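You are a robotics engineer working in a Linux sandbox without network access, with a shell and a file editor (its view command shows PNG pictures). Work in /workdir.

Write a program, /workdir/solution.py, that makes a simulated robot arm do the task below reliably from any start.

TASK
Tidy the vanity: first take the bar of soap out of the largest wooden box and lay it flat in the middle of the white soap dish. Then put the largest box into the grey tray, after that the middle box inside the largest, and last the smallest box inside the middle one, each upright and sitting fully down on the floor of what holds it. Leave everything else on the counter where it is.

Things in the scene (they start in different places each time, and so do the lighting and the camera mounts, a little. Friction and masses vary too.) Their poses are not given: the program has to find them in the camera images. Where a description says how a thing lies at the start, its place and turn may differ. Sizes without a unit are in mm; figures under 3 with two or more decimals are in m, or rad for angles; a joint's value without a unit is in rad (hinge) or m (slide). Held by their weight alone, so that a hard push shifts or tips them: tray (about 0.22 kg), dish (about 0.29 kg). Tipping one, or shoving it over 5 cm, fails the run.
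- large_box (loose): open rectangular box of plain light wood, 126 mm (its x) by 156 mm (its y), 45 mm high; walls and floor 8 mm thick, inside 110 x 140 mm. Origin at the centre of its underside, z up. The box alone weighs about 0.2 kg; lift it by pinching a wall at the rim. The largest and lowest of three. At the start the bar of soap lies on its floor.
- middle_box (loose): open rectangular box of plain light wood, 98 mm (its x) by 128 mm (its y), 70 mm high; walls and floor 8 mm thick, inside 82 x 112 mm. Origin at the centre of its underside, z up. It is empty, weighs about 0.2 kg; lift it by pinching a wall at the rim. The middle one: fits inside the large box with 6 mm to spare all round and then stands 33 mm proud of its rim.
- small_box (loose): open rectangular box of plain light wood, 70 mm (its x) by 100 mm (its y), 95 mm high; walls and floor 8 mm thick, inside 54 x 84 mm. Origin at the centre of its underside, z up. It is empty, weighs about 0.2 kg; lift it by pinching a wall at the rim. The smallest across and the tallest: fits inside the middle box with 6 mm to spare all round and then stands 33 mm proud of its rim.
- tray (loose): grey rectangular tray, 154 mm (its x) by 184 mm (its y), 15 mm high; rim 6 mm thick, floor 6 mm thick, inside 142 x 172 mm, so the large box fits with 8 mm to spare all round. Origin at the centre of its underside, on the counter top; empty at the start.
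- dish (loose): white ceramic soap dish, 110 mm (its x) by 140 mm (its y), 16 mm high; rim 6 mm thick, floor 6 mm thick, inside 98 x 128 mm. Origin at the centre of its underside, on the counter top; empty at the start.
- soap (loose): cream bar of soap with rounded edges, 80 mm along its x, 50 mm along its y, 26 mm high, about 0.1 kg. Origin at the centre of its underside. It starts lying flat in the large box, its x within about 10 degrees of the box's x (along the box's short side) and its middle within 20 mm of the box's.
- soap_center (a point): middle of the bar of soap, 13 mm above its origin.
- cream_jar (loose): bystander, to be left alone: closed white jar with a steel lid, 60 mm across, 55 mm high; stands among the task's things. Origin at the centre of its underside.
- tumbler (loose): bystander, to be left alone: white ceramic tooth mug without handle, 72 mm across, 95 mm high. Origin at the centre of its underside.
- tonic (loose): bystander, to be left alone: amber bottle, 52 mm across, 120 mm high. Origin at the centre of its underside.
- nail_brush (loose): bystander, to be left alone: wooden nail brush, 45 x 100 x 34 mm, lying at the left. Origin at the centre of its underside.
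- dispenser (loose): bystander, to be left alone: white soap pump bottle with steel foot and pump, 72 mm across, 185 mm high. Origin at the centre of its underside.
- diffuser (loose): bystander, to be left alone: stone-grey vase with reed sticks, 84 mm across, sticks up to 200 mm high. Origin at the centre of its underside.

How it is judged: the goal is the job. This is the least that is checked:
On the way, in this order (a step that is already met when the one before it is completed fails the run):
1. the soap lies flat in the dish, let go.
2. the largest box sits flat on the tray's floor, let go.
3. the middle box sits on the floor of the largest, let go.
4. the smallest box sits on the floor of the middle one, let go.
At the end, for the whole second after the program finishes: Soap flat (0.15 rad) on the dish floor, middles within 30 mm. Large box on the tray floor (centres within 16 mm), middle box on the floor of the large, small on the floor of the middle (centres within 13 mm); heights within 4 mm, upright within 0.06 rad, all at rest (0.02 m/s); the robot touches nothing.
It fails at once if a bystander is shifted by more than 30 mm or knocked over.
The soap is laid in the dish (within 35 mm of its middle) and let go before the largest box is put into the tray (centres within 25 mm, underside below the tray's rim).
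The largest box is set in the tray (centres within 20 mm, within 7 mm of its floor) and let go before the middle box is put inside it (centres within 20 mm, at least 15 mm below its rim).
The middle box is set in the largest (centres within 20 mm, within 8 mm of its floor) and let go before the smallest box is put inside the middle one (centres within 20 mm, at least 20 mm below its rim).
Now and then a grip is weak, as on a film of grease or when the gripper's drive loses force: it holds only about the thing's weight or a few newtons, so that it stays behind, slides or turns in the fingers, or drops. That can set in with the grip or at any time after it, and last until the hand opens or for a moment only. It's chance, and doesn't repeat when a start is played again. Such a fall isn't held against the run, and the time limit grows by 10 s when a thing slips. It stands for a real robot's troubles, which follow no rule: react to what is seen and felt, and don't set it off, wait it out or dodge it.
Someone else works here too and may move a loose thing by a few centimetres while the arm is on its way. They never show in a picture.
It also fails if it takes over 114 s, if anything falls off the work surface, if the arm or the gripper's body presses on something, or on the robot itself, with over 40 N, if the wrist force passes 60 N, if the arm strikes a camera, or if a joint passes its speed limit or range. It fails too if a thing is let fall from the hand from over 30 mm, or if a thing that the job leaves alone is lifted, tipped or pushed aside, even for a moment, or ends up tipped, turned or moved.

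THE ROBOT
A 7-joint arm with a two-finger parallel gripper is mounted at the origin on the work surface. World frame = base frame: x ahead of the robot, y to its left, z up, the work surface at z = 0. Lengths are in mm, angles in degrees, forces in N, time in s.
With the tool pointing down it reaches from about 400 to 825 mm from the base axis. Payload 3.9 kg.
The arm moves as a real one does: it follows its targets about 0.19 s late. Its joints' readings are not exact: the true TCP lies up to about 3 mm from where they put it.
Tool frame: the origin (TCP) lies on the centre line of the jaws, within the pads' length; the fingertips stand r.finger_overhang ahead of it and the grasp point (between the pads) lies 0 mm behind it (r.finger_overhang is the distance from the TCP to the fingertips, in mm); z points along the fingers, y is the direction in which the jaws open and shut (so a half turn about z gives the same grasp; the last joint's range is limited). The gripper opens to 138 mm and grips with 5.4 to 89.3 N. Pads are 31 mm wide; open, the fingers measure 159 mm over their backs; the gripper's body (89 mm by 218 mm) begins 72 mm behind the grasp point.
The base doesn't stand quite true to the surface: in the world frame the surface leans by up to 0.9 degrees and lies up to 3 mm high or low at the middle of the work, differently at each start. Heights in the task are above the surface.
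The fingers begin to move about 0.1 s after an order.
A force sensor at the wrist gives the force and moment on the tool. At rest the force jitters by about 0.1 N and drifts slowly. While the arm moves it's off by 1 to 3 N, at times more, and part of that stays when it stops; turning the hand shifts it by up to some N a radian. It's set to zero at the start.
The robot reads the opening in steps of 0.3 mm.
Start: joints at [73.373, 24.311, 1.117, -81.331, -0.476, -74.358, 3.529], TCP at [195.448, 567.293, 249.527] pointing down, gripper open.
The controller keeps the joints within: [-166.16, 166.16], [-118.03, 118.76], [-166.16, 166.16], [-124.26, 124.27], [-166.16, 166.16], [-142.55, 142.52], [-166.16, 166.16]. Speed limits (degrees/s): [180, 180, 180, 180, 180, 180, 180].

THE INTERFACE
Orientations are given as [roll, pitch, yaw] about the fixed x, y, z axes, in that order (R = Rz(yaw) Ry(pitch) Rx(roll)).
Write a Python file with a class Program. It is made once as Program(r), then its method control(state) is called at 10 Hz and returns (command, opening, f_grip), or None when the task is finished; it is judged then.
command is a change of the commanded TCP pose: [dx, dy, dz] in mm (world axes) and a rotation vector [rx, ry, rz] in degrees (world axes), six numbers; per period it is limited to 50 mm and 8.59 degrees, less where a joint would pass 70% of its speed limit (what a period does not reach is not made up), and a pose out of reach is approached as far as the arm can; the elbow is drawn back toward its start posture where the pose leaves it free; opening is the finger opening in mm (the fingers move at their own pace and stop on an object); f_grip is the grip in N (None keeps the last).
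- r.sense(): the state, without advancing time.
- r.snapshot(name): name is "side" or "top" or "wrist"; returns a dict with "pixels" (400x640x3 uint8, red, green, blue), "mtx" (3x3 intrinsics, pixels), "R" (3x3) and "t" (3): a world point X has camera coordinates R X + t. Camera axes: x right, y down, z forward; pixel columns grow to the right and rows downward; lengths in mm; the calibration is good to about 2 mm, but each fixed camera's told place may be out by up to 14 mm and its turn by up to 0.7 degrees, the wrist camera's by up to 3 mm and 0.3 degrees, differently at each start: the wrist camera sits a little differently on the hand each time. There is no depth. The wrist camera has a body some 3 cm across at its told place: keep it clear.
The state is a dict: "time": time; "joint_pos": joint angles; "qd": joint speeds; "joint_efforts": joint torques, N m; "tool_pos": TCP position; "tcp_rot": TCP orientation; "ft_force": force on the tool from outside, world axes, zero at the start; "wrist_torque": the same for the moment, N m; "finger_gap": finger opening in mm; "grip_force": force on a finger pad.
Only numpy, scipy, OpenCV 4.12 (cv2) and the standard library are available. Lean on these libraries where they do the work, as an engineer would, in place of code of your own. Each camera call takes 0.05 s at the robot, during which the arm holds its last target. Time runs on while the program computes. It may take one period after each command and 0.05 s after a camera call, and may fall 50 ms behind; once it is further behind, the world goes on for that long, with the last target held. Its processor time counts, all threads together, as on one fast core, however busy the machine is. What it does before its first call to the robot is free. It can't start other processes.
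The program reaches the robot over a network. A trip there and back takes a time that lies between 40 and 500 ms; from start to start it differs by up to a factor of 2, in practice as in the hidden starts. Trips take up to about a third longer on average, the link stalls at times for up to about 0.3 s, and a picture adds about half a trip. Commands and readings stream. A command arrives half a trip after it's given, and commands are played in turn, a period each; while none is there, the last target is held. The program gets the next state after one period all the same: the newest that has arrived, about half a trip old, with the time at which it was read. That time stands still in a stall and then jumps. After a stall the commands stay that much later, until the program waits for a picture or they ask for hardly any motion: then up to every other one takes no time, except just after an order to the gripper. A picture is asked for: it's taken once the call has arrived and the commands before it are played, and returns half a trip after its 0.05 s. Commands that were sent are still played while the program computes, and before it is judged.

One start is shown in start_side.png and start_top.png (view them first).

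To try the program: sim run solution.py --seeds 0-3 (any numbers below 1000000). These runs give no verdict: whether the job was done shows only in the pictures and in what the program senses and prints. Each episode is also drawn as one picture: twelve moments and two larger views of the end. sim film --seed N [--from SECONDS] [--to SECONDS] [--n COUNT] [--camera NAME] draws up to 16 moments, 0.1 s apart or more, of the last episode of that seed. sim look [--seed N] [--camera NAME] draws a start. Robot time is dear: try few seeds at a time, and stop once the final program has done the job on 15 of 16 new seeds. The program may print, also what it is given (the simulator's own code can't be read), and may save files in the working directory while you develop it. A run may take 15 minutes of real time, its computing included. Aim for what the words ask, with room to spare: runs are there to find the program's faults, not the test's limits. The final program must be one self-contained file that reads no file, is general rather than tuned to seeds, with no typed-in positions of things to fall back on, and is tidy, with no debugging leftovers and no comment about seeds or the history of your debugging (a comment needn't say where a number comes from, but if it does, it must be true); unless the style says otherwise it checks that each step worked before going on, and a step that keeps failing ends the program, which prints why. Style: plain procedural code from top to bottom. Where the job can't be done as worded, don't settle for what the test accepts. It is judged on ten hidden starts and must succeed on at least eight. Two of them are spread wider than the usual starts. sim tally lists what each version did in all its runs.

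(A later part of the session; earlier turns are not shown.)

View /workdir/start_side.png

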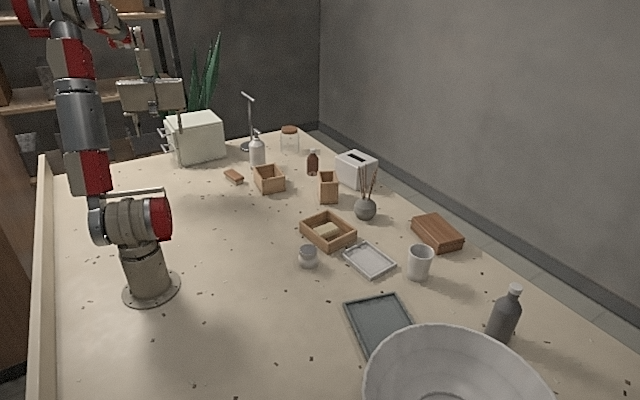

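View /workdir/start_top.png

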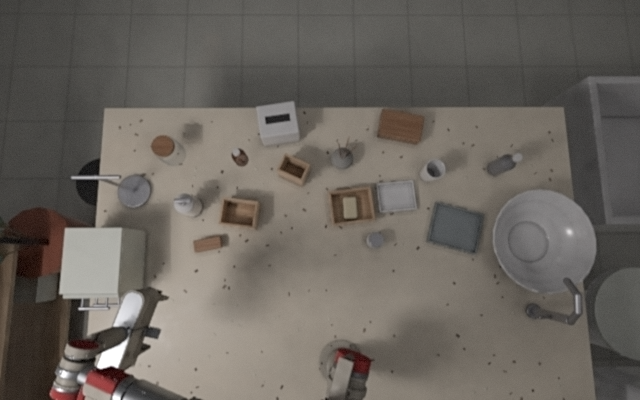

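```bash
cd /workdir; mv inject.txt inject.off; cat -n dev.py | sed -n 1,480p
```

```bash
cd /workdir; cat -n dev.py | sed -n 481,1000p
```

```text
     1	"""Tidy the vanity: soap into the dish, then the three wooden boxes nested in the tray.
     2	
     3	The top camera gives a rough map of the counter. Before each grasp and each insertion the wrist
     4	camera fits the known shapes to the edges it sees. Grasps and paths are chosen for clearance, and
     5	things are set down by touch. Poses are 4x4 matrices; lengths are in mm, angles in degrees.
     6	Functions that move the robot are generators, which yield one command per period.
     7	"""
     8	from collections import namedtuple
     9	from types import SimpleNamespace
    10	
    11	import cv2
    12	import numpy as np
    13	from scipy import ndimage
    14	from scipy.spatial.transform import Rotation
    15	import pickle, time  #DBG
    16	np.set_printoptions(precision=1, suppress=True, linewidth=200)  #DBG
    17	
    18	cv2.setNumThreads(1)
    19	
    20	SIZE = {  # x, y, height, wall, floor
    21	    "tray": (154, 184, 15, 6, 6),
    22	    "dish": (110, 140, 16, 6, 6),
    23	    "large": (126, 156, 45, 8, 8),
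    24	    "middle": (98, 128, 70, 8, 8),
    25	    "small": (70, 100, 95, 8, 8),
    26	    "soap": (80, 50, 26, 0, 0),
    27	}
    28	BOXES = ("large", "middle", "small")
    29	JOB = (("soap", "dish"), ("large", "tray"), ("middle", "large"), ("small", "middle"))
    30	ATTEMPTS = 5                     # per step of the job
    31	
    32	START = (195.448, 567.293, 249.527, 180.0, 0.0, 71.0)   # the tool's commanded pose at the start
    33	REACH = (405, 805)               # radii at which the tool comfortably points down
    34	WRIST_TURN = 155                 # usable turn of the hand, either way from facing outward
    35	BODY = ((-45, -109, -230), (45, 109, -72))              # gripper body, tool frame
    36	CAMERA = ((50, 3, -190), (94, 47, -144))                # wrist camera, tool frame
    37	SPEED, TURN_SPEED = 350.0, 80.0  # per second
    38	PERIOD = 0.1
    39	HOVER = 150                      # tool height at which the fingers clear all task things
    40	TALL = 200                       # height taken for a bystander that is not known to be low
    41	RELEASE = (24, 64)               # finger openings that free a wall and the soap
    42	GRIP = 60                        # N
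    43	PINCH = 11                       # how far below its rim a wall is pinched
    44	VOTES = np.mgrid[-4:4:11j, -4:4:11j, -4:4:5j, 0:1, 0:1, -1.2:1.2:3j].reshape(6, -1).T
    45	
    46	
    47	# share: of the edge points in view that match, on the worse pair of sides; strength: summed over them;
    48	# spill: points of the silhouette that have none of the thing's material behind them
    49	Fit = namedtuple("Fit", "pose share strength spill")
    50	
    51	
    52	class Setback(Exception):
    53	    """One attempt at a step went wrong; the step may be tried again."""
    54	
    55	
    56	class PoorHold(Setback):
    57	    """The thing is still in the hand, but has to be put down and grasped anew."""
    58	
    59	
    60	# ---------------------------------------------------------------- geometry
    61	
    62	def pose(xyz=(0, 0, 0), roll=0.0, pitch=0.0, yaw=0.0):
    63	    T = np.eye(4)
    64	    T[:3, :3] = Rotation.from_euler("xyz", [roll, pitch, yaw], degrees=True).as_matrix()
    65	    T[:3, 3] = xyz
    66	    return T
    67	
    68	
    69	def shifted(T, offset):
    70	    T = T.copy()
    71	    T[:3, 3] += offset
    72	    return T
    73	
    74	
    75	def at_height(T, z):
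    76	    return shifted(T, (0, 0, z - T[2, 3]))
    77	
    78	
    79	def nudged(T, x, height):
    80	    """T moved by x[:3] and turned by x[3:] about the point at that height, in its own axes."""
    81	    D = np.eye(4)
    82	    D[:3, :3] = Rotation.from_rotvec(x[3:], degrees=True).as_matrix()
    83	    D[:3, 3] = x[:3] + (0, 0, height) - D[:3, 2] * height
    84	    return T @ D
    85	
    86	
    87	def apply(T, points):
    88	    return points @ T[:3, :3].T + T[:3, 3]
    89	
    90	
    91	def inv(T):
    92	    return np.linalg.inv(T)
    93	
    94	
    95	def yaw_of(T):
    96	    return np.degrees(np.arctan2(T[1, 0], T[0, 0]))
    97	
    98	
    99	def tilt_of(T):
   100	    return np.degrees(np.arccos(min(abs(T[2, 2]), 1)))
   101	
   102	
   103	def upright(T):
   104	    return pose(T[:3, 3], yaw=yaw_of(T))
   105	
   106	
   107	def apart(A, B):
   108	    return np.hypot(*(A[:2, 3] - B[:2, 3]))
   109	
   110	
   111	def wrap(angle, period=360.0):
   112	    return (angle + period / 2) % period - period / 2
   113	
   114	
   115	def corners(lo, hi):
   116	    return np.array([(x, y, z) for x in (lo[0], hi[0]) for y in (lo[1], hi[1]) for z in (lo[2], hi[2])], float)
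   117	
   118	
   119	def hull(name, T, grow=0.0):
   120	    sx, sy, h = SIZE[name][:3]
   121	    return apply(T, corners(np.array([-sx / 2, -sy / 2, 0]) - grow, np.array([sx / 2, sy / 2, h]) + grow))
   122	
   123	
   124	def outline(sx, sy, z, step, trim=0.0):
   125	    """Points along a level rectangle and their outward normals; trim keeps them off the corners."""
   126	    points, normals = [], []
   127	    for nx, ny, half, length in ((1, 0, sx / 2, sy), (-1, 0, sx / 2, sy), (0, 1, sy / 2, sx), (0, -1, sy / 2, sx)):
   128	        s = np.linspace(-length / 2 + trim, length / 2 - trim, int(length / step) + 1)
   129	        points.append(np.c_[nx * half + ny * s, ny * half + nx * s, np.full(len(s), z)])
   130	        normals.append(np.tile([nx, ny, 0.0], (len(s), 1)))
   131	    return np.vstack(points), np.vstack(normals)
   132	
   133	
   134	def grid_about(centre, radius, step):
   135	    s = np.arange(-round(radius / step), round(radius / step) + 1) * step
   136	    x, y = (a.ravel() for a in np.meshgrid(s, s))
   137	    return (np.c_[x, y, np.zeros(x.size)] + centre)[np.hypot(x, y) <= radius + step / 2]
   138	
   139	
   140	# ---------------------------------------------------------------- pictures
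   141	
   142	def develop(shot):
   143	    """Turn a snapshot into brightness and two log colour ratios, which shadows hardly change."""
   144	    rgb = cv2.GaussianBlur(shot["pixels"].astype(np.float32), (0, 0), 0.7)
   145	    red, green, blue = cv2.split(cv2.log(rgb + 4))
   146	    grey = cv2.transform(rgb, np.ones((1, 3)))
   147	    return {"light": 2 * np.sqrt(grey / np.median(grey[:280:8, ::8])),
   148	            "pixels": shot["pixels"],  #DBG
   149	            "warm": red - blue, "lime": green - (red + blue) / 2,
   150	            "open": np.pad(np.ones(np.subtract(grey.shape, 4), np.float32), 2),
   151	            "P": shot["mtx"] @ np.c_[shot["R"], shot["t"]], "eye": -shot["R"].T @ shot["t"]}
   152	
   153	
   154	def project(view, points):
   155	    h = points @ view["P"][:, :3].T + view["P"][:, 3]
   156	    return h[..., :2] / np.maximum(h[..., 2:], 1.0)
   157	
   158	
   159	def unproject(view, pixels, z):
   160	    rays = np.c_[pixels, np.ones(len(pixels))] @ np.linalg.inv(view["P"][:, :3]).T
   161	    return view["eye"] + rays * ((z - view["eye"][2]) / rays[:, 2:])
   162	
   163	
   164	def sample(image, pixels):
   165	    """Bilinear samples at a 2-D array of pixel positions; zero outside the picture."""
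   166	    return cv2.remap(image, np.ascontiguousarray(pixels, np.float32), None, cv2.INTER_LINEAR)
   167	
   168	
   169	def paint(image, view, points, value):
   170	    outer = cv2.convexHull(np.clip(project(view, points), -5000, 5000).round().astype(np.int32))
   171	    cv2.fillConvexPoly(image, outer, value)
   172	
   173	
   174	def disc(size):
   175	    return cv2.getStructuringElement(cv2.MORPH_ELLIPSE, (size, size))
   176	
   177	
   178	def blobs(mask, size):
   179	    """Outlines of the patches of a mask that are at least size pixels thick."""
   180	    mask = cv2.morphologyEx(mask.astype(np.uint8), cv2.MORPH_OPEN, disc(size))
   181	    return [c[:, 0] for c in cv2.findContours(mask, cv2.RETR_EXTERNAL, cv2.CHAIN_APPROX_NONE)[0]]
   182	
   183	
   184	def rectangle(view, contour, z):
   185	    """Pose (x along its length), length and width of the least rectangle round a contour at height z."""
   186	    centre, (a, b), angle = cv2.minAreaRect(unproject(view, contour, z)[:, :2].astype(np.float32))
   187	    return pose((*centre, z), yaw=wrap(angle + 90 * (a < b), 180)), max(a, b), min(a, b)
   188	
   189	
   190	def likeness(view, name):
   191	    """How much each pixel looks like the thing's material, 0 to 1; colours are relative to the counter's."""
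   192	    warm, lime = view["warm"], view["lime"]
   193	    if name in BOXES:
   194	        return np.clip((warm - 0.07) / 0.11, 0, 1) * np.clip((lime + 0.04) / 0.02, 0, 1)
   195	    if name == "soap":
   196	        return np.clip((lime - 0.008) / 0.02, 0, 1) * np.clip((0.26 - warm) / 0.08, 0, 1)
   197	    return np.clip((-warm - 0.015) / (0.09 if name == "tray" else 0.05), 0, 1)
   198	
   199	
   200	def search(view, name, places, yaws, band, step):
   201	    """Best upright pose among places x yaws: the material just inside the silhouette, none just outside."""
   202	    sx, sy, h = SIZE[name][:3]
   203	    edge, normal = outline(sx, sy, 0, step, trim=6)
   204	    rings = np.vstack([edge + side * band * normal + (0, 0, z) for side in (-1, 1) for z in (0, h)])
   205	    both = cv2.merge([likeness(view, name), view["open"]])
   206	    M = view["P"][:, :3]
   207	    centres = (places @ M.T + view["P"][:, 3]).astype(np.float32)
   208	    best = (-1.0, None)
   209	    for yaw in yaws:
   210	        offsets = (apply(pose(yaw=yaw), rings) @ M.T).astype(np.float32)
   211	        u, v, w = (centres[:, None, k] + offsets[:, k] for k in range(3))
   212	        seen = cv2.remap(both, u / w, v / w, cv2.INTER_LINEAR).reshape(len(places), 4, -1, 2)
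   213	        like, unhidden = seen[..., 0], seen[..., 1]
   214	        fall = np.minimum(like[:, 0], like[:, 1]) - np.minimum(like[:, 2], like[:, 3])
   215	        score = ((fall - 0.25) * unhidden[:, 0] * unhidden[:, 1] * unhidden[:, 2] * unhidden[:, 3]).mean(axis=1) / 0.75
   216	        k = score.argmax()
   217	        if score[k] > best[0]:
   218	            best = (score[k], pose(places[k], yaw=yaw))
   219	    return best
   220	
   221	
   222	def edge_profiles(view, name, T, reach, nested):
   223	    """Project a thing's visible edges and measure along each point's normal, in half pixels up to reach,
   224	    the strength of any edge, of a colour edge, and how much the colours on either side clash with it."""
   225	    sx, sy, h, wall = SIZE[name][:4]
   226	    eye = apply(inv(T), view["eye"])
   227	    rim, out = outline(sx, sy, h, 4, trim=5)
   228	    inner, inner_out = outline(sx - 2 * wall, sy - 2 * wall, h, 4, trim=4)
   229	    side_width = ((eye - rim) * out).sum(axis=1) * h / (eye[2] - h)
   230	    foot = (side_width > 3) & (not nested)
   231	    points = np.vstack([rim, inner, rim[foot] - (0, 0, h)])
   232	    normals = np.vstack([out, -inner_out, out[foot]])
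   233	    silhouette = np.r_[side_width < 1, np.zeros(len(inner), bool), np.ones(foot.sum(), bool)][:, None] & (not nested)
   234	
   235	    at = project(view, apply(T, points))
   236	    along = project(view, apply(T, points + np.cross(normals, (0, 0, 1)))) - at
   237	    along /= np.linalg.norm(along, axis=1, keepdims=True)
   238	    across = along[:, ::-1] * (1, -1)
   239	    across *= np.sign(((project(view, apply(T, points + normals)) - at) * across).sum(axis=1))[:, None]
   240	    lines = at[:, None] + np.arange(-reach - 2.5, reach + 2.6, 0.5)[:, None] * across[:, None]
   241	    unhidden = sample(view["open"], lines)[:, 5:-5] > 0.99
   242	    light, warm = (sum(sample(view[key], lines + k * along[:, None]) for k in (-3, -1.5, 0, 1.5, 3)) / 5
   243	                   for key in ("light", "warm"))
   244	
   245	    fall = (light[:, 4:-6] - light[:, 6:-4]) * 4 / np.maximum(light[:, 4:-6] + light[:, 6:-4], 1.5)
   246	    fall = np.where((fall > 0) | silhouette, abs(fall), -0.5 * fall)   # a rim is mostly the brighter side
   247	    colour = warm if name in BOXES else -2 * warm
   248	    material = np.clip((colour - 0.02) / 0.06, 0, 1)
   249	    clash = (1 - material[:, :-10] + 0.3 * material[:, 10:]) * silhouette * unhidden
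   250	    # Colour is blurred in the pictures; weighting it by brightness keeps it from bleeding into dark gaps.
   251	    colour = colour * (light / ndimage.gaussian_filter1d(light, 8, axis=1, mode="nearest").clip(0.1)) ** 2
   252	    colour = np.clip(colour, -0.15, 0.2) if name in BOXES else np.clip(colour, -0.05, 0.4)
   253	    tint = np.maximum(colour[:, :-10] - colour[:, 10:], 0) * silhouette * unhidden
   254	    edge = 2.2 * fall / (fall + 0.25) * unhidden
   255	    edge = np.where(silhouette, edge * (0.7 + 3 * tint) + 2 * tint, edge)
   256	    keep = unhidden[:, 2 * reach - 4] & unhidden[:, 2 * reach + 4]
   257	    return [a[keep] for a in (points, normals, at, across, edge, 8 * tint, clash)]
   258	
   259	
   260	def refine(view, name, T, sigma, by_colour=True, nested=False):
   261	    """Fit a thing's pose to the edges in a picture; sigma is how far it may be from T.
   262	
   263	    Colour edges draw it near, a vote of all edges picks among parallel lines, and least squares finish."""
   264	    h = SIZE[name][2]
   265	    prior = 1 / np.array(sigma, float) ** 2
   266	    x = np.zeros(6)
   267	    for stage, reach in [("tint", 10), ("tint", 5)] * by_colour + [("vote", 14), ("edge", 2), ("edge", 2)]:
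   268	        points, normals, at, across, edge, tint, clash = edge_profiles(view, name, nudged(T, x, h), reach, nested)
   269	        if len(points) < 30:
   270	            return Fit(T, 0.0, -np.inf, np.inf)
   271	        J = np.column_stack([((project(view, apply(nudged(T, x + e, h), points)) - at) * across).sum(axis=1) / 0.1
   272	                             for e in 0.1 * np.eye(6)])
   273	        rows = np.arange(len(points))
   274	        if stage == "vote":
   275	            support = ndimage.gaussian_filter1d(edge - 0.8 * clash, 1.2, axis=1)
   276	            k = (2 * (VOTES @ J.T + reach)).round().astype(int).clip(0, 4 * reach)
   277	            x = x + VOTES[(support[rows, k].sum(axis=1) - 2 * (x + VOTES) ** 2 @ prior).argmax()]
   278	            continue
   279	        strength = tint if stage == "tint" else edge
   280	        s = np.arange(-reach, reach + 0.1, 0.5)
   281	        k = (strength * np.exp(-0.5 * (s / reach) ** 2)).argmax(axis=1).clip(1, len(s) - 2)
   282	        before, peak, after = (strength[rows, k + i] for i in (-1, 0, 1))
   283	        found = (peak > 0.14) & (peak >= 0.95 * np.maximum(before, after))
   284	        offset = s[k] + np.clip(0.25 * (before - after) / np.minimum(before - 2 * peak + after, -1e-6), -0.5, 0.5)
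   285	        dx = np.zeros(6)
   286	        for scale in (reach, reach / 2, reach / 2):
   287	            weight = 0.3 * found * np.minimum(peak, 1) / (1 + ((J @ dx - offset) / scale) ** 2) ** 2
   288	            dx = np.linalg.solve((J.T * weight) @ J + np.diag(prior), (J.T * weight) @ offset - prior * x)
   289	        x = x + dx
   290	    on_edge = found & (abs(J @ dx - offset) < 1.2)
   291	    view.setdefault("dbg", []).append((name, nudged(T, x, h), at, (at + offset[:, None] * across)[found], on_edge[found]))  #DBG
   292	    sides = [on_edge[normals[:, k] != 0] for k in (0, 1)]
   293	    return Fit(pose=nudged(T, x, h), share=min(side.sum() / max(len(side), 20) for side in sides),
   294	               strength=(peak * on_edge - clash[:, 2 * reach]).sum() / 100,
   295	               spill=(clash[:, 2 * reach - 2] > 0.7).sum())
   296	
   297	
   298	def find_soap(view, z):
   299	    """Pose of a bar of soap that lies flat at height z in full view, or None."""
   300	    for contour in blobs(likeness(view, "soap") * view["open"] > 0.5, 9):
   301	        T, length, width = rectangle(view, contour, z + 17)
   302	        view.setdefault("dbg", []).append(("soap", T, contour, np.zeros((0, 2)), []))  #DBG
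   303	        if length > 40: print("      soap blob", T[:3, 3], round(yaw_of(T), 1), round(length, 1), round(width, 1))  #DBG
   304	        if 68 < length < 94 and 42 < width < 62:
   305	            return at_height(T, z)
   306	    return None
   307	
   308	
   309	def survey(view):
   310	    """Rough poses of tray, dish and boxes in the top camera's picture, and the bystanders' footprints."""
   311	    for key in ("warm", "lime"):
   312	        coarse = view[key][4::8, 4::8]
   313	        counter = np.median(sample(view[key], project(view, grid_about((550, 0, 0), 330, 15))[None]))
   314	        local = ndimage.median_filter(np.where(abs(coarse - counter) < 0.07, coarse, counter), 11)
   315	        view[key] = view[key] - cv2.resize(local, view[key].shape[::-1])
   316	    floor = grid_about((0, 0, 0), REACH[1] + 40, 10)
   317	    floor = floor[(floor[:, 0] > 150) & (np.hypot(floor[:, 0], floor[:, 1]) > REACH[0] - 80)]
   318	    scale = view["P"][2, 3] / np.linalg.norm(np.cross(view["P"][0, :3], view["P"][2, :3]))   # mm per pixel
   319	    poses = {}
   320	    for name in ("tray", "dish") + BOXES:
   321	        sx, _, h = SIZE[name][:3]
   322	        like = cv2.pyrDown(likeness(view, name) * view["open"])
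   323	        near, far = (cv2.GaussianBlur(like, (0, 0), k * sx / scale / 2) for k in (0.3, 0.7))
   324	        peak = sample(near - far, project(view, floor + (0, 0, h / 2))[None] / 2)[0]
   325	        _, T = search(view, name, floor[np.argsort(-peak)[:450]], np.arange(-90, 90, 10), 10, 25)
   326	        score, poses[name] = search(view, name, grid_about(T[:3, 3], 9, 3), yaw_of(T) + np.arange(-10, 11, 2), 7, 12)
   327	        view.setdefault("scores", {})[name] = round(float(score), 2)  #DBG
   328	        if score < 0.25:
   329	            raise Setback(f"the top camera does not show the {name}")
   330	        paint(view["open"], view, hull(name, poses[name], 5), 0)
   331	    return poses, bystanders(view, np.mean([np.hypot(*T[:2, 3]) for T in poses.values()]))
   332	
   333	
   334	def bystanders(view, work_radius):
   335	    """Points (x, y, height) of whatever else stands on the counter; only brush and jar are known to be low."""
   336	    free = cv2.erode(view["open"], disc(3)) > 0
   337	    warm = view["warm"] - cv2.GaussianBlur(np.clip(view["warm"], -0.03, 0.03), (0, 0), 12)
   338	    reddish = (view["lime"] < -0.018) & (warm > 0.08)
   339	    height = np.zeros(warm.shape, np.float32)
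   340	    for top, colour, lengths, widths in ((34, reddish, (70, 120), (25, 62)), (55, warm < -0.055, (45, 82), (42, 82))):
   341	        fitting = []
   342	        for contour in blobs(colour & free, 5):
   343	            T, length, width = rectangle(view, contour, top)
   344	            if lengths[0] < length < lengths[1] and widths[0] < width < widths[1]:
   345	                fitting.append((np.hypot(*T[:2, 3]), contour))
   346	        radius, contour = min(fitting, key=lambda f: f[0], default=(np.inf, None))
   347	        if top == 55 and radius < work_radius + 100 or top == 34 and radius < REACH[1]:
   348	            cv2.drawContours(height, [contour], 0, top, -1)
   349	    height = cv2.dilate(height, disc(3))
   350	    free &= cv2.dilate(height, disc(7)) == 0
   351	
   352	    light = cv2.medianBlur(view["light"], 5)
   353	    around = cv2.resize(cv2.medianBlur((light[2::4, 2::4] * 80).astype(np.uint8), 17), light.shape[::-1]) / 80
   354	    dark = (light < around - 0.4) & (view["warm"] < 0)      # unlike a shadow, which is warm
   355	    coloured = ((warm < -0.025) | reddish | dark) & (cv2.erode(free.astype(np.uint8), disc(7)) > 0)
   356	    coloured = cv2.morphologyEx(coloured.astype(np.uint8), cv2.MORPH_OPEN, disc(3))
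   357	    coloured &= cv2.blur(coloured.astype(np.float32), (15, 15)) > 0.09
   358	    stands_out = (abs(light - around) > 0.13) | (abs(warm) > 0.04)
   359	    mask = (stands_out & free & (cv2.dilate(coloured, disc(17)) > 0)).astype(np.uint8)
   360	    for contour in blobs(cv2.morphologyEx(mask, cv2.MORPH_CLOSE, disc(5)), 5):
   361	        if cv2.contourArea(contour) > 70:
   362	            cv2.drawContours(height, [contour], 0, TALL, -1)
   363	
   364	    x, y = np.meshgrid(np.arange(246, 1000, 6.0), np.arange(-750, 750, 6.0))
   365	    cells = np.dstack([x, y, np.zeros_like(x)])
   366	    foot, waist = (cv2.remap(height, project(view, cells + (0, 0, z)).astype(np.float32), None, cv2.INTER_NEAREST)
   367	                   for z in (15, 45))
   368	    tops = np.minimum(foot, waist)
   369	    cells[..., 2] = tops
   370	    return cells[(tops > cv2.erode(tops, disc(3))) | (tops > 0) & (x % 30 == 0) & (y % 30 == 0)]
   371	
   372	
   373	# ---------------------------------------------------------------- the map
   374	
   375	def counter_height(w, T):
   376	    """Height of the slightly leaning counter under T, from the things seen standing on it."""
   377	    seen = np.array(list(w.ground.values())).reshape(-1, 3)
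   378	    A = np.vstack([np.c_[np.ones(len(seen)), seen[:, 0] - 550, seen[:, 1]] / 1.5, np.diag([1 / 4, 100, 100])])
   379	    plane = np.linalg.lstsq(A, np.r_[seen[:, 2] / 1.5, 0, 0, 0], rcond=None)[0]
   380	    return plane @ (1, T[0, 3] - 550, T[1, 3])
   381	
   382	
   383	def record(w, name, T):
   384	    """Note where a thing is; what it holds moves with it."""
   385	    if name in w.poses:
   386	        for other in [n for n, holder in w.inside.items() if holder == name and n in w.poses]:
   387	            record(w, other, upright(T) @ inv(upright(w.poses[name])) @ w.poses[other])
   388	    w.poses[name] = T
   389	
   390	
   391	def obstacles(w, without=()):
   392	    """Points (x, y, height) of all that stands on the counter."""
   393	    points = [w.others]
   394	    for name, T in w.poses.items():
   395	        if name not in without:
   396	            sx, sy, h, wall = SIZE[name][:4]
   397	            points += [apply(T, outline(sx - k, sy - k, h, 12)[0]) for k in {0, 2 * wall}]
   398	    return np.vstack(points)
   399	
   400	
   401	def strongest(fits):
   402	    return max(fits, key=lambda fit: fit.strength if fit.share > 0.35 else fit.strength - 10)
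   403	
   404	
   405	def hiding(view, hulls):
   406	    """A copy of a view in which those solids are hidden too."""
   407	    view = view | {"open": view["open"].copy(), "dbg": view.setdefault("dbg", [])}
   408	    for points in hulls:
   409	        paint(view["open"], view, points, 0)
   410	    return view
   411	
   412	
   413	def contents(w, name):
   414	    inner = [other for other, holder in w.inside.items() if holder == name]
   415	    return inner + [n for other in inner for n in contents(w, other)]
   416	
   417	
   418	def locate(w, view, name, radius=50):
   419	    """Find a tray, dish or box in a wrist picture, near where it was last; note its pose if it is there."""
   420	    holder = w.inside.get(name)
   421	    if holder in BOXES and not locate(w, view, holder, radius):
   422	        return False
   423	    view = hiding(view, [hull(other, w.poses[other], 1) for other in contents(w, name) if other in BOXES])
   424	    last = w.poses[name]
   425	    score = 0
   426	    if holder in BOXES:
   427	        fit = refine(view, name, last, (2.5, 2.5, 1, 0.4, 0.4, 1.5), by_colour=False, nested=True)
   428	    else:
   429	        z = last[2, 3] if holder or tilt_of(last) > 3 else counter_height(w, last)
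   430	        _, T = search(view, name, grid_about((*last[:2, 3], z), radius, 6), yaw_of(last) + np.arange(-24, 25, 6), 6, 16)
   431	        score, T = search(view, name, grid_about(T[:3, 3], 6, 2), yaw_of(T) + np.arange(-4, 5), 3, 10)
   432	        height_sigma = 1 if holder else 3 if w.ground else 6
   433	        unmoved = refine(view, name, last, (3, 3, height_sigma, 0.5, 0.5, 1.5), by_colour=False)
   434	        fit = strongest([unmoved._replace(strength=unmoved.strength + 0.15),
   435	                         refine(view, name, T, (6, 6, height_sigma, 0.6, 0.6, 4))])
   436	    T = fit.pose  #DBG
   437	    print(f"      {name}: score {score:.2f} share {fit.share:.2f} str {fit.strength:.2f}", T[:3, 3], f"yaw {yaw_of(T):.1f} tilt {tilt_of(T):.1f} moved", T[:3, 3] - w.poses[name][:3, 3], f"{wrap(yaw_of(T) - yaw_of(w.poses[name]), 180):.1f}")  #DBG
   438	    if fit.share < 0.35 or fit.strength < 0.25:
   439	        return False
   440	    if score > 0.55 and not holder and tilt_of(fit.pose) < 2:
   441	        w.ground[name] = fit.pose[:3, 3]
   442	    record(w, name, fit.pose)
   443	    return True
   444	
   445	
   446	def holder_of(w, name, T):
   447	    """The innermost tray, dish or box within whose walls a thing with that pose lies, or None."""
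   448	    for other in ("small", "middle", "large", "dish", "tray"):
   449	        sx, sy, _, wall, _ = SIZE[other]
   450	        extent = abs(apply(inv(upright(w.poses[other])), hull(name, upright(T)))).max(axis=0)
   451	        if other != name and extent[0] < sx / 2 - wall + 4 and extent[1] < sy / 2 - wall + 4:
   452	            return other
   453	    return None
   454	
   455	
   456	def rediscover(w, view, name):
   457	    """Find a thing that may lie anywhere near its last place, at any turn, perhaps leaning on something."""
   458	    w.inside.pop(name, None)
   459	    last = w.poses[name]
   460	    z = counter_height(w, last)
   461	    if name == "soap":
   462	        T = find_soap(view, z + 4)
   463	        if T is None:
   464	            return False
   465	        holder = holder_of(w, name, T)
   466	        rims = obstacles(w, (name,))
   467	        under = (abs(apply(inv(T), rims)[:, :2]) < (36, 21)).all(axis=1)
   468	        z = w.poses[holder][2, 3] + SIZE[holder][4] if holder else z + 0.65 * rims[under, 2].max(initial=0)
   469	        T = find_soap(view, z)
   470	        if T is None:
   471	            return False
   472	    else:
   473	        clear = hiding(view, [hull(other, w.poses[other]) for other in BOXES if other != name])
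   474	        fits = []
   475	        for seen, height in ((clear, z + 4), (view, z + 14)):
   476	            _, T = search(seen, name, grid_about((*last[:2, 3], height), 190, 9), np.arange(-90, 90, 9), 9, 22)
   477	            _, T = search(seen, name, grid_about(T[:3, 3], 9, 3), yaw_of(T) + np.arange(-6, 7, 2), 4, 10)
   478	            fits.append(refine(view, name, T, (6, 6, 8, 1, 1, 4)))
   479	            for lean in ((0, 0), (14, 0), (-14, 0), (0, 14), (0, -14)):
   480	                start = nudged(T, np.r_[0, 0, 12 * any(lean), lean, 0], SIZE[name][2] / 2)
```

```text
   481	                fit = refine(view, name, refine(view, name, start, (10, 10, 15, 8, 8, 6)).pose, (5, 5, 8, 4, 4, 3))
   482	                fits.append(fit._replace(strength=fit.strength * 0.9))
   483	            if strongest(fits).share > 0.75:
   484	                break
   485	        for fit in fits: print("        cand", f"{fit.share:.2f} {fit.strength:.2f}", fit.pose[:3, 3], f"{yaw_of(fit.pose):.1f} {tilt_of(fit.pose):.1f}")  #DBG
   486	        fit = strongest(fits)
   487	        if fit.share < 0.55 or fit.strength < 0.8:
   488	            return False
   489	        T = fit.pose
   490	        holder = holder_of(w, name, T) if tilt_of(T) < 3 else None
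   491	    w.poses[name] = T
   492	    if holder:
   493	        w.inside[name] = holder
   494	    print("      rediscovered", T[:3, 3], f"{yaw_of(T):.1f} {tilt_of(T):.1f}", holder)  #DBG
   495	    return True
   496	
   497	
   498	def in_sight(view, name, T):
   499	    """Share of a thing's rim that a picture would show."""
   500	    rim = apply(T, outline(*SIZE[name][:3], 15)[0])
   501	    return sample(view["open"], project(view, rim)[None]).mean()
   502	
   503	
   504	def refresh(w, view, without):
   505	    """Update the free-standing things that happen to be in view."""
   506	    for name in ("tray", "dish") + BOXES:
   507	        if name not in without and name not in w.inside and not contents(w, name):
   508	            if in_sight(view, name, w.poses[name]) > 0.7:
   509	                locate(w, view, name)
   510	
   511	
   512	# ---------------------------------------------------------------- planning
   513	
   514	def finger_bounds(opening):
   515	    return [((-16, min(s * opening / 2, s * (opening / 2 + 11)), -72), (16, max(s * opening / 2, s * (opening / 2 + 11)), 11))
   516	            for s in (-1, 1)]
   517	
   518	
   519	def wrist_turn(T):
   520	    """Turn of the hand from facing away from the base, which the last joint has to supply."""
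   521	    return wrap(yaw_of(T) - np.degrees(np.arctan2(T[1, 3], T[0, 3])))
   522	
   523	
   524	def awkwardness(T):
   525	    """Cost of a tool pose near the limits of the arm."""
   526	    radius = np.hypot(*T[:2, 3])
   527	    too_near = REACH[0] + 20 - 0.3 * max(T[2, 3] - 30, 0) - radius
   528	    return (max(too_near, radius - REACH[1] + 20, 0) / 10) ** 2 + (max(abs(wrist_turn(T)) - WRIST_TURN + 10, 0) / 3) ** 2
   529	
   530	
   531	def crowding(T, opening, points):
   532	    """Cost of a tool pose for how near the hand comes to the things whose tops are given as points."""
   533	    points = points[np.hypot(*(points[:, :2] - T[:2, 3]).T) < 230]
   534	    columns = np.vstack([np.minimum(points, (np.inf, np.inf, z)) for z in (T[2, 3], T[2, 3] + 70, T[2, 3] + 120, np.inf)])
   535	    local = apply(inv(T), columns)
   536	    cost = 0.0
   537	    for (lo, hi), room in [(BODY, 30), (CAMERA, 30)] + [(finger, 12) for finger in finger_bounds(opening)]:
   538	        beyond = np.maximum(lo - local, local - hi)
   539	        distance = (np.linalg.norm(np.maximum(beyond, 0), axis=1) + np.minimum(beyond.max(axis=1), 0)).min(initial=room)
   540	        cost += 10 * (1 - distance / room) ** 3
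   541	    return cost
   542	
   543	
   544	def grasps(name):
   545	    """Ways to hold a thing: tool pose in its frame, finger opening and a cost."""
   546	    sx, sy, h, wall = SIZE[name][:4]
   547	    if name == "soap":
   548	        return [(pose((along, 0, 19 + abs(lean) / 7), 0, lean, 0) @ pose(roll=180, yaw=yaw), 68, abs(lean) / 10 + abs(along) / 4)
   549	                for yaw in (0, 180) for lean in (0, -15, 15, -30, 30) for along in (0, -14, 14)]
   550	    # The box hangs on the side away from the wrist camera, which then sees past it.
   551	    return [(pose(yaw=side) @ pose(((sy if side % 180 else sx) / 2 - wall / 2, along, h - PINCH), roll=180, yaw=90),
   552	             28, (side % 180 > 0) * (3 if name == "large" else 1) + abs(along) / 6)
   553	            for side in (0, 90, 180, 270) for along in ((0,) if name == "small" else (0, -18, 18))]
   554	
   555	
   556	def seats(w, name, target):
   557	    """Poses in which a thing sits in the middle of its target, each with a cost."""
   558	    turns = {0: 1.0, 90: 0.0, 180: 1.0, 270: 0.0} if name == "soap" else {0: 0.0, 180: 0.0}
   559	    return [(upright(w.poses[target]) @ pose((0, 0, SIZE[target][4]), yaw=turn), cost) for turn, cost in turns.items()]
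   560	
   561	
   562	def turning(A, B):
   563	    return abs(wrist_turn(A) - wrist_turn(B)) / 100
   564	
   565	
   566	def choose_seat(w, name, target, grasp, start, points):
   567	    """The cheapest seat for a thing held with that grasp: (cost, pose of the thing)."""
   568	    opening = RELEASE[name == "soap"]
   569	    options = []
   570	    for seat, cost in seats(w, name, target):
   571	        tool = seat @ grasp
   572	        options.append((cost + awkwardness(tool) + crowding(tool, opening, points) + turning(start, tool), seat))
   573	    return min(options, key=lambda o: o[0])
   574	
   575	
   576	def choose_grasp(w, name, target):
   577	    """The grasp that leaves most room, both where the thing is and where it goes: (tool pose, opening)."""
   578	    T = w.poses[name] if tilt_of(w.poses[name]) > 3 else upright(w.poses[name])
   579	    here, there = obstacles(w, (name,)), obstacles(w, (name, target, w.inside.get(target), "tray"))
   580	    options = []
   581	    for grasp, opening, cost in grasps(name):
   582	        tool = T @ grasp
   583	        options.append((cost + awkwardness(tool) + crowding(tool, opening, here) + 1.5 * turning(w.tool, tool), grasp, opening))
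   584	    best = (np.inf,)
   585	    for cost, grasp, opening in sorted(options, key=lambda o: o[0]):
   586	        if cost < best[0]:
   587	            total = cost + choose_seat(w, name, target, grasp, T @ grasp, there)[0]
   588	            best = min(best, (total, T @ grasp, opening), key=lambda o: o[0])
   589	    print(f"      grasp cost {best[0]:.1f}", coordinates(best[1]), f"crowding {crowding(best[1], best[2], here):.1f} awk {awkwardness(best[1]):.1f}")  #DBG
   590	    return best[1:]
   591	
   592	
   593	def coordinates(T):
   594	    """x, y, z, roll, pitch and yaw of a tool pose, with angles that can be interpolated."""
   595	    roll, pitch, _ = Rotation.from_matrix(T[:3, :3]).as_euler("xyz", degrees=True)
   596	    return np.r_[T[:3, 3], roll % 360, pitch, np.degrees(np.arctan2(T[1, 3], T[0, 3])) + wrist_turn(T)]
   597	
   598	
   599	def route(w, goal):
   600	    """Waypoints to a tool pose: up, across by the lowest and clearest of a fan of curves, and down."""
   601	    a, b = coordinates(w.tool), coordinates(goal)
   602	    parts = [corners(*BODY), corners(*CAMERA), corners(finger_bounds(w.opening or 50)[0][0], finger_bounds(w.opening or 50)[1][1])]
   603	    if w.held:
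   604	        parts.append(hull(w.held, w.in_hand))
   605	    solids = []
   606	    for part in parts:
   607	        level = np.vstack([apply(pose(roll=c[3], pitch=c[4]), part) for c in (a, b)])
   608	        solids.append((level.min(axis=0), level.max(axis=0)))
   609	    points = obstacles(w, (w.held,))
   610	    length = np.hypot(*(b - a)[:2])
   611	    s = np.linspace(0, 1, 3 + int(max(length / 30, abs(b[5] - a[5]) / 12)))[:, None]
   612	    sideways = np.r_[(b - a)[1::-1] * (1, -1), 0, 0, 0, 0] / max(length, 1)
   613	    best = (np.inf,)
   614	    for bulge in (0, -45, 45, -90, 90, -140, 140) if length > 120 else (0,):
   615	        path = a + s * (b - a) + 4 * s * (1 - s) * bulge * sideways
   616	        radius = np.hypot(path[:, 0], path[:, 1])
   617	        near = points[(abs(points[:, None, :2] - path[::2, :2]).max(axis=2) < 210).any(axis=1)]
   618	        dx, dy = near[:, 0] - path[:, :1], near[:, 1] - path[:, 1:2]
   619	        cos, sin = np.cos(np.radians(path[:, 5:])), np.sin(np.radians(path[:, 5:]))
   620	        x, y = cos * dx + sin * dy, cos * dy - sin * dx
   621	        room = np.where(near[:, 2] < TALL, 32, 18)
   622	        needed = np.full(len(path), -solids[-1][0][2] + 25)
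   623	        for lo, hi in solids:
   624	            under = (x > lo[0] - room) & (x < hi[0] + room) & (y > lo[1] - room) & (y < hi[1] + room)
   625	            needed = np.maximum(needed, (under * (near[:, 2] + 20 - lo[2])).max(axis=1, initial=0))
   626	        path[:, 2] = max(needed.max(), min(a[2], b[2]))
   627	        strain = max(min(REACH[0] + 10, radius[0], radius[-1]) - radius.min(), radius.max() - max(REACH[1] - 30, radius[0], radius[-1]), 0)
   628	        cost = path[0, 2] + needed.mean() * bool(w.held) + 0.3 * np.hypot(*np.diff(path[:, :2], axis=0).T).sum() + 10 * strain
   629	        best = min(best, (cost, path), key=lambda o: o[0])
   630	    path = best[1]
   631	    path[:, 2] = np.maximum(path[:, 2], a[2] + s[:, 0] * (b[2] - a[2]))
   632	    return [*path, b]
   633	
   634	
   635	# ---------------------------------------------------------------- motion
   636	
   637	def send(w, T):
   638	    turn = Rotation.from_matrix(T[:3, :3] @ w.tool[:3, :3].T).as_rotvec(degrees=True)
   639	    command = np.r_[T[:3, 3] - w.tool[:3, 3], turn]
   640	    w.tool = T
   641	    w.log.append((T[:3, 3], w.opening, GRIP, w.state))  #DBG
   642	    w.state = yield command, w.opening, GRIP if not inject(w) else 5.4
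   643	
   644	
   645	def wait(w, periods):
   646	    for _ in range(periods):
   647	        yield from send(w, w.tool)
   648	
   649	
   650	def gripping(w):
   651	    return w.held is not None and w.state["finger_gap"] > (40 if w.held == "soap" else 4)
   652	
   653	
   654	def check_grip(w):
   655	    if w.held and not gripping(w):
   656	        raise Setback(f"the {w.held} slipped out of the fingers")
   657	
   658	
   659	def measured(w):
   660	    return pose(w.state["tool_pos"], *w.state["tcp_rot"])
   661	
   662	
   663	def follow(w, waypoints, speed=SPEED, max_force=12.0, ease=(7, 3), lifting=False, watch=True):
   664	    """Move through waypoints (coordinates) at one speed or one per leg; stop at a collision or a slip.
   665	
   666	    The steps are averaged over the numbers of periods in ease, which keeps the arm from ringing."""
   667	    path = np.array([coordinates(w.tool), *waypoints])
   668	    legs = np.diff(path, axis=0)
   669	    bearing = np.diff(np.degrees(np.arctan2(path[:, 1], path[:, 0])))
   670	    times = np.r_[0, np.cumsum(np.max([np.linalg.norm(legs[:, :3], axis=1) / speed,
   671	                                       np.linalg.norm(legs[:, 3:], axis=1) / TURN_SPEED,
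   672	                                       abs(legs[:, 5] - bearing) / 105, np.full(len(legs), 1e-6)], axis=0))]
   673	    ticks = np.linspace(0, times[-1], int(np.ceil(times[-1] / PERIOD)) + 1)
   674	    steps = np.diff([np.interp(ticks, times, column) for column in path.T], axis=1)
   675	    shaper = np.convolve(*[np.ones(n) / n for n in ease])
   676	    force = np.array(w.state["ft_force"])
   677	    for c in path[0] + np.cumsum([np.convolve(step, shaper) for step in steps], axis=1).T:
   678	        yield from send(w, pose(c[:3], *c[3:]))
   679	        if watch:
   680	            check_grip(w)
   681	        if lifting and w.state["grip_force"] < 0.6 * GRIP:
   682	            raise PoorHold(f"the grip on the {w.held} is weak")
   683	        if np.linalg.norm(w.state["ft_force"] - force) > max_force:
   684	            raise Setback("the hand met something on its way")
   685	
   686	
   687	def rise(w, z, then=(), lifting=False):
   688	    """Go straight up, slowly at first: starting briskly, the arm swerves by several millimetres."""
   689	    start = w.tool[2, 3]
   690	    heights = [min(start + 8, z), min(start + 30, z), z]
   691	    yield from follow(w, [coordinates(at_height(w.tool, h)) for h in heights] + list(then),
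   692	                      np.array([22, 80, 180] + [180] * len(then)), max_force=35, ease=(3, 2), lifting=lifting)
   693	
   694	
   695	def travel(w, T):
   696	    """Move to a tool pose clear of everything on the counter."""
   697	    path = route(w, T)
   698	    if path[0][2] > w.tool[2, 3] + 12:
   699	        yield from follow(w, path[:1], ease=(3, 2))
   700	    if path[-2][2] > T[2, 3] + 12:
   701	        yield from follow(w, path[:-1])
   702	        yield from follow(w, path[-1:], ease=(3, 2))
   703	    else:
   704	        yield from follow(w, path)
   705	
   706	
   707	def catch_up(w):
   708	    """If the arm stays away from its commanded pose, that was out of reach: go on from where it is."""
   709	    for _ in range(10):
   710	        if np.linalg.norm(w.state["tool_pos"] - w.tool[:3, 3]) < 3:
   711	            return
   712	        yield from wait(w, 1)
   713	    print("      RESYNC", w.state["tool_pos"] - w.tool[:3, 3])  #DBG
   714	    w.tool = measured(w)
   715	
   716	
   717	def look(w, settle=3):
   718	    """Take a wrist picture, with the pixels that the gripper covers marked as hidden."""
   719	    yield from wait(w, settle)
   720	    shot = w.robot.snapshot("wrist")
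   721	    w.state = w.robot.sense()
   722	    view = develop(shot)
   723	    camera = np.vstack([np.c_[shot["R"], shot["t"]], (0, 0, 0, 1)])
   724	    view["tool"] = tool = inv(camera) @ w.mount
   725	    gap = w.state["finger_gap"]
   726	    paint(view["open"], view, apply(tool, corners((-40, -115, -120), (15, 115, -65))), 0)
   727	    for side in (-1, 1):
   728	        tip = corners((-13, side * (gap / 2 - 3), 13), (13, side * (gap / 2 + 9), 13))
   729	        root = corners((-18, side * (gap / 2 - 3), -70), (18, side * (gap / 2 + 16), -10))
   730	        paint(view["open"], view, apply(tool, np.vstack([tip, root])), 0)
   731	    for key in w.counter:
   732	        view[key] -= w.counter[key]
   733	    print(f"    look {len(w.views)} t={w.state['time']:.1f}", coordinates(w.tool), "err", tool[:3, 3] - w.tool[:3, 3], f"{wrap(yaw_of(tool) - yaw_of(w.tool)):.2f} gap {gap:.1f} grip {w.state['grip_force']:.0f}", w.state["ft_force"])  #DBG
   734	    if settle:
   735	        yield from catch_up(w)
   736	    w.views.append(view); view["dbg"] = []; view["shot"] = shot; view["poses"] = dict(w.poses)  #DBG
   737	    return view
   738	
   739	
   740	# ---------------------------------------------------------------- the steps of the job
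   741	
   742	def hover_over(w, name, tool):
   743	    """A level tool pose near a grasp from which the wrist camera sees the thing well."""
   744	    z = max(HOVER, w.poses[name][2, 3] + SIZE[name][2] + 75)
   745	    return pose((*tool[:2, 3], z), roll=180, yaw=yaw_of(tool)) @ pose((-25, 0, 0))
   746	
   747	
   748	def spot(w, view, name):
   749	    """Update a thing's pose from a wrist picture; False if it is not there."""
   750	    if name != "soap":
   751	        return locate(w, view, name)
   752	    holder = w.inside.get("soap")
   753	    if holder and not locate(w, view, holder):
   754	        return False
   755	    T = find_soap(view, w.poses[holder][2, 3] + SIZE[holder][4] if holder else w.poses["soap"][2, 3])
   756	    if T is not None:
   757	        record(w, "soap", T)
   758	    return T is not None
   759	
   760	
   761	def pick(w, name, target):
   762	    """Look at a thing from above until it is where expected, then go down and grasp it."""
   763	    tool, w.opening = choose_grasp(w, name, target)
   764	    for _ in range(4):
   765	        yield from travel(w, hover_over(w, name, tool))
   766	        view = yield from look(w)
   767	        if not spot(w, view, name):
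   768	            raise Setback(f"the {name} is not where it was")
   769	        refresh(w, view, (name,))
   770	        planned = tool
   771	        tool, w.opening = choose_grasp(w, name, target)
   772	        if apart(tool, planned) < 35 and abs(wrap(yaw_of(tool) - yaw_of(planned))) < 20:
   773	            break
   774	    else:
   775	        raise Setback(f"the {name} does not stay in one place")
   776	
   777	    entry = shifted(tool, (0, 0, 40)) if name == "soap" else tool @ pose((0, 0, -35))
   778	    legs = [at_height(entry, max(w.tool[2, 3] - 25, entry[2, 3])), entry, tool]
   779	    yield from follow(w, [coordinates(T) for T in legs], np.array([120, 160, 55]), max_force=7, ease=(5, 2))
   780	    yield from wait(w, 2)
   781	    w.opening = 0
   782	    width = SIZE[name][3] or SIZE[name][1]
   783	    for _ in range(25):
   784	        yield from wait(w, 1)
   785	        if w.state["grip_force"] > 2 and w.state["finger_gap"] < width + 3 or w.state["finger_gap"] < 2:
   786	            break
   787	    if abs(w.state["finger_gap"] - width) > 4:
   788	        raise Setback(f"the fingers did not close on the {name}")
   789	    w.held, w.in_hand = name, inv(tool) @ w.poses[name]
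   790	    w.inside.pop(name, None)
   791	    yield from wait(w, 1)
   792	
   793	
   794	def check_hold(w, view, tilt_sigma=0.15):
   795	    """Measure how the held thing sits in the hand, and hide it in the picture."""
   796	    check_grip(w)
   797	    name = w.held
   798	    if name != "soap":
   799	        def slipped(slide, turn, sigma):
   800	            return refine(view, name, view["tool"] @ pose((0, 0, slide), pitch=turn) @ w.in_hand, sigma, by_colour=bool(turn))
   801	
   802	        fit = slipped(0, 0, (3, 3, 2, tilt_sigma, tilt_sigma, 1))
   803	        print(f"      held {name}: share {fit.share:.2f} str {fit.strength:.2f} spill {fit.spill}", (inv(view["tool"] @ w.in_hand) @ fit.pose)[:3, 3], f"tilt {tilt_of(fit.pose):.1f}"); first = fit.pose  #DBG
   804	        fit = strongest([fit._replace(strength=fit.strength + 0.25)]
   805	                        + [slipped(slide, 0, (3, 3, 4, 0.3, 0.3, 1)) for slide in (5, 10, 15)])
   806	        if fit.share < 0.45 or fit.spill > 8:
   807	            fit = strongest([fit] + [slipped(4, turn, (4, 3, 6, 2, 5, 1.5)) for turn in (-16, -8, -2, 2, 8, 16)])
   808	        D = inv(view["tool"] @ w.in_hand) @ fit.pose  #DBG
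   809	        if fit.pose is not first: print(f"      REFIT {name}: share {fit.share:.2f} str {fit.strength:.2f} spill {fit.spill}", D[:3, 3], Rotation.from_matrix(D[:3, :3]).as_rotvec(degrees=True))  #DBG
   810	        if fit.share < 0.4 or fit.spill > 12:
   811	            raise PoorHold(f"the {name} has turned in the fingers")
   812	        w.in_hand = inv(view["tool"]) @ fit.pose
   813	    paint(view["open"], view, hull(name, view["tool"] @ w.in_hand, 2), 0)
   814	
   815	
   816	def beside(tool, x, y, z):
   817	    """A tool pose moved level along its own x and y, and up by z."""
   818	    return shifted(tool, pose(roll=180, yaw=yaw_of(tool))[:3, :3] @ (x, y, -z))
   819	
   820	
   821	def carry(w, name, target):
   822	    """Bring the held thing to just above its seat, lined up by the wrist camera; returns the tool pose there."""
   823	    rim = SIZE[target][2] - SIZE[target][4]
   824	    points = obstacles(w, (name, target, w.inside.get(target), "tray"))
   825	    seat = choose_seat(w, name, target, inv(w.in_hand), w.tool, points)[1]
   826	
   827	    def seated_tool():
   828	        return min((s for s, _ in seats(w, name, target)), key=lambda s: abs(wrap(yaw_of(s) - yaw_of(seat)))) @ inv(w.in_hand)
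   829	
   830	    # Stopping a little to one side lets the camera see more of the target.
   831	    offsets = ((-50, 0), (-25, 0), (0, 0)) if name == "soap" else ((-20, -40), (0, -40), (-20, -15), (0, 0))
   832	    stops = [beside(seated_tool(), x, y, rim + 35) for x, y in offsets]
   833	    paths = [np.array(route(w, stop)[:-1]) for stop in stops]
   834	    path = paths[np.argmin([paths[k][0, 2] + 12 * k + 10 * awkwardness(stop) for k, stop in enumerate(stops)])]
   835	    yield from rise(w, max(path[0, 2], w.tool[2, 3] + 20), lifting=True)
   836	    hang = hull(name, w.in_hand)[:, 2].max()
   837	    check_hold(w, (yield from look(w, settle=0)), tilt_sigma=0.6)
   838	    path[:, 2] += hull(name, w.in_hand)[:, 2].max() - hang
   839	    yield from follow(w, path)
   840	    for _ in range(5):
   841	        view = yield from look(w)
   842	        check_hold(w, view)
   843	        if not locate(w, view, target, radius=60):
   844	            yield from travel(w, beside(seated_tool(), -30, -85, rim + 110))
   845	            continue
   846	        tool = seated_tool()
   847	        if apart(tool, w.tool) < 4 and w.tool[2, 3] < tool[2, 3] + rim + 30:
   848	            return tool
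   849	        yield from follow(w, [coordinates(at_height(tool, w.tool[2, 3])), coordinates(shifted(tool, (0, 0, rim + 18)))], 170)
   850	    raise Setback(f"the {name} could not be lined up with the {target}")
   851	
   852	
   853	def touch_down(w, depth, speed):
   854	    """Creep down by at most depth, until the held thing is felt to land."""
   855	    forces, start = [], w.tool
   856	    for k in range(int(depth / speed / PERIOD) + 4):
   857	        yield from send(w, shifted(start, (0, 0, -min(depth, (k + 1) * speed * PERIOD))))
   858	        check_grip(w)
   859	        forces.append(w.state["ft_force"][2])
   860	        if forces[-1] - np.median(forces[:6]) > 2.5:
   861	            yield from send(w, at_height(w.tool, max(w.state["tool_pos"][2], w.tool[2, 3])))
   862	            return
   863	    print("      NO TOUCH")  #DBG
   864	
   865	
   866	def let_go(w):
   867	    """Open a little, rise clear of the thing and look back at it."""
   868	    name, w.held = w.held, None
   869	    w.poses[name] = upright(w.tool @ w.in_hand)
   870	    w.opening = RELEASE[name == "soap"]
   871	    for _ in range(15):
   872	        yield from wait(w, 1)
   873	        if w.state["finger_gap"] > w.opening - 10:
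   874	            break
   875	    hover = hover_over(w, name, w.tool)
   876	    yield from rise(w, hover[2, 3] - 20, [coordinates(hover)])
   877	    return (yield from look(w, settle=2))
   878	
   879	
   880	def place(w, name, target, tool):
   881	    """Lower the held thing into its target, slowly where it passes the rim, feel it land, and let go."""
   882	    rim = SIZE[target][2] - SIZE[target][4]
   883	    legs = [(at_height(tool, w.tool[2, 3] - 3), 15), (shifted(tool, (0, 0, rim + 4)), 50)]
   884	    if rim > 20:
   885	        legs.append((shifted(tool, (0, 0, rim - 6)), 16))
   886	    legs.append((shifted(tool, (0, 0, 7)), 55 if rim > 20 else 16))
   887	    yield from follow(w, [coordinates(T) for T, _ in legs], np.array([v for _, v in legs]), max_force=6, ease=(3, 2))
   888	    yield from touch_down(w, 13, 6)
   889	    print(f"      landed {w.tool[2, 3] - tool[2, 3]:.1f} from expected", w.state["tool_pos"][:2] - tool[:2, 3])  #DBG
   890	    w.inside[name] = target
   891	    view = yield from let_go(w)
   892	    if not spot(w, view, name) or not seated(w, name, target):
   893	        raise Setback(f"the {name} does not sit in the {target}")
   894	    refresh(w, view, (name,))
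   895	
   896	
   897	def seated(w, name, target):
   898	    """Whether the thing was seen down on the floor of its target, near the middle."""
   899	    T = inv(upright(w.poses[target])) @ w.poses[name]
   900	    print(f"      seated {name}:", T[:3, 3], f"yaw {wrap(yaw_of(T), 180):.1f}")  #DBG
   901	    return (w.inside.get(name) == target and np.hypot(*T[:2, 3]) < 12 and tilt_of(T) < 3
   902	            and abs(T[2, 3] - SIZE[target][4]) < 7)
   903	
   904	
   905	def put_down(w):
   906	    """Set a poorly held thing back where it came from or, if that is behind, on the nearest free spot."""
   907	    name = w.held
   908	    rest = w.poses[name] @ inv(w.in_hand)
   909	    if apart(rest, w.tool) > 10:
   910	        points = obstacles(w, (name,))
   911	        room = np.hypot(*SIZE[name][:2]) / 2 + 25
   912	        offset = (w.tool @ w.in_hand)[:3, 3]
   913	        spots = []
   914	        for p in grid_about(offset, 300, 25):
   915	            tool = shifted(w.tool, p - offset + (0, 0, counter_height(w, pose(p)) - offset[2]))
   916	            if p[0] > 280 and np.hypot(*(points[:, :2] - p[:2]).T).min() > room:
   917	                spots.append((np.linalg.norm(p - offset) / 50 + awkwardness(tool) + crowding(tool, 30, points), tool))
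   918	        if not spots:
   919	            raise Setback(f"there is no room to put the {name} down")
   920	        rest = min(spots, key=lambda s: s[0])[1]
   921	        yield from follow(w, route(w, at_height(rest, w.tool[2, 3]))[:-1], 200)
   922	    if w.tool[2, 3] > rest[2, 3] + 45:
   923	        yield from follow(w, [coordinates(shifted(rest, (0, 0, 45)))], 70, max_force=6, ease=(3, 2))
   924	    yield from touch_down(w, max(w.tool[2, 3] - rest[2, 3], 0) + 2, 14)
   925	    return (yield from let_go(w))
   926	
   927	
   928	def recover(w, name, setback):
   929	    """Back off after a setback. A good hold is kept; otherwise the hand is freed and the thing found again."""
   930	    lost_at = measured(w)
   931	    if lost_at[2, 3] > w.tool[2, 3]:
   932	        yield from follow(w, [coordinates(at_height(w.tool, lost_at[2, 3] + 5))], max_force=np.inf, ease=(1, 1), watch=False)
   933	    yield from wait(w, 4)
   934	    if gripping(w):
   935	        if not isinstance(setback, PoorHold):
   936	            return
   937	        if rediscover(w, (yield from put_down(w)), name):
   938	            return
   939	    elif w.held:
   940	        w.poses[name], w.held = upright(lost_at @ w.in_hand), None
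   941	        w.poses[name][2, 3] = counter_height(w, lost_at)
   942	    w.opening = max(w.state["finger_gap"], RELEASE[name == "soap"])
   943	    yield from rise(w, max(TALL + 35, w.tool[2, 3]))
   944	    for x, y in ((-45, -20), (-45, -120), (-140, 60)):
   945	        yield from follow(w, [coordinates(beside(pose((*w.poses[name][:2, 3], w.tool[2, 3]), roll=180, yaw=yaw_of(w.tool)), x, y, 0))])
   946	        view = yield from look(w)
   947	        refresh(w, view, (name,))
   948	        if rediscover(w, view, name):
   949	            return
   950	    raise Setback(f"the {name} is not to be found upright on the counter")
   951	
   952	
   953	def transfer(w, name, target):
   954	    """Put a thing into its target, trying again after a setback."""
   955	    setback = None
   956	    for _ in range(ATTEMPTS):
   957	        try:
   958	            if setback:
   959	                yield from recover(w, name, setback)
   960	                if not w.held and seated(w, name, target):
   961	                    return
   962	            if not w.held:
   963	                yield from pick(w, name, target)
   964	            tool = yield from carry(w, name, target)
   965	            yield from place(w, name, target, tool)
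   966	            return
   967	        except Setback as error:
   968	            setback = error
   969	            print(f"{w.state['time']:.1f} s: {setback}")
   970	    raise Setback(f"{ATTEMPTS} attempts did not get the {name} into the {target}")
   971	
   972	
   973	def get_bearings(w):
   974	    """Map the counter with the top camera, then shift the map to agree with the wrist camera."""
   975	    top = develop(w.robot.snapshot("top"))
   976	    w.poses, w.others = survey(top)
   977	    w.views.append(top); top["others"] = w.others; top["poses"] = dict(w.poses); print(top["scores"])  #DBG
   978	    w.poses["soap"] = upright(w.poses["large"]) @ pose((0, 0, SIZE["large"][4]))
   979	    shot = w.robot.snapshot("wrist")
   980	    state = w.robot.sense()
   981	    w.mount = np.vstack([np.c_[shot["R"], shot["t"]], (0, 0, 0, 1)]) @ pose(state["tool_pos"], *state["tcp_rot"])
   982	    first = develop(shot)
   983	    w.counter = {key: np.median(first[key][:280:4, ::4]) for key in ("warm", "lime")}
   984	
   985	    tool, w.opening = choose_grasp(w, "soap", "dish")
   986	    yield from follow(w, [coordinates(at_height(hover_over(w, "soap", tool), TALL + 40))])
   987	    view = yield from look(w)
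   988	    rough = dict(w.poses)
   989	    if not locate(w, view, "large", radius=70):
   990	        raise Setback("the wrist camera does not show the large box")
   991	    refresh(w, view, ("large",))
   992	    seen = [name for name in rough if w.poses[name] is not rough[name]]
   993	    shift = np.median([w.poses[name][:3, 3] - rough[name][:3, 3] for name in seen], axis=0) * (1, 1, 0)
   994	    w.others = w.others + shift
   995	    for name in set(rough) - set(seen):
   996	        w.poses[name] = shifted(rough[name], shift)
   997	    w.inside["soap"] = "large"
   998	    spot(w, view, "soap")
   999	
  1000
```

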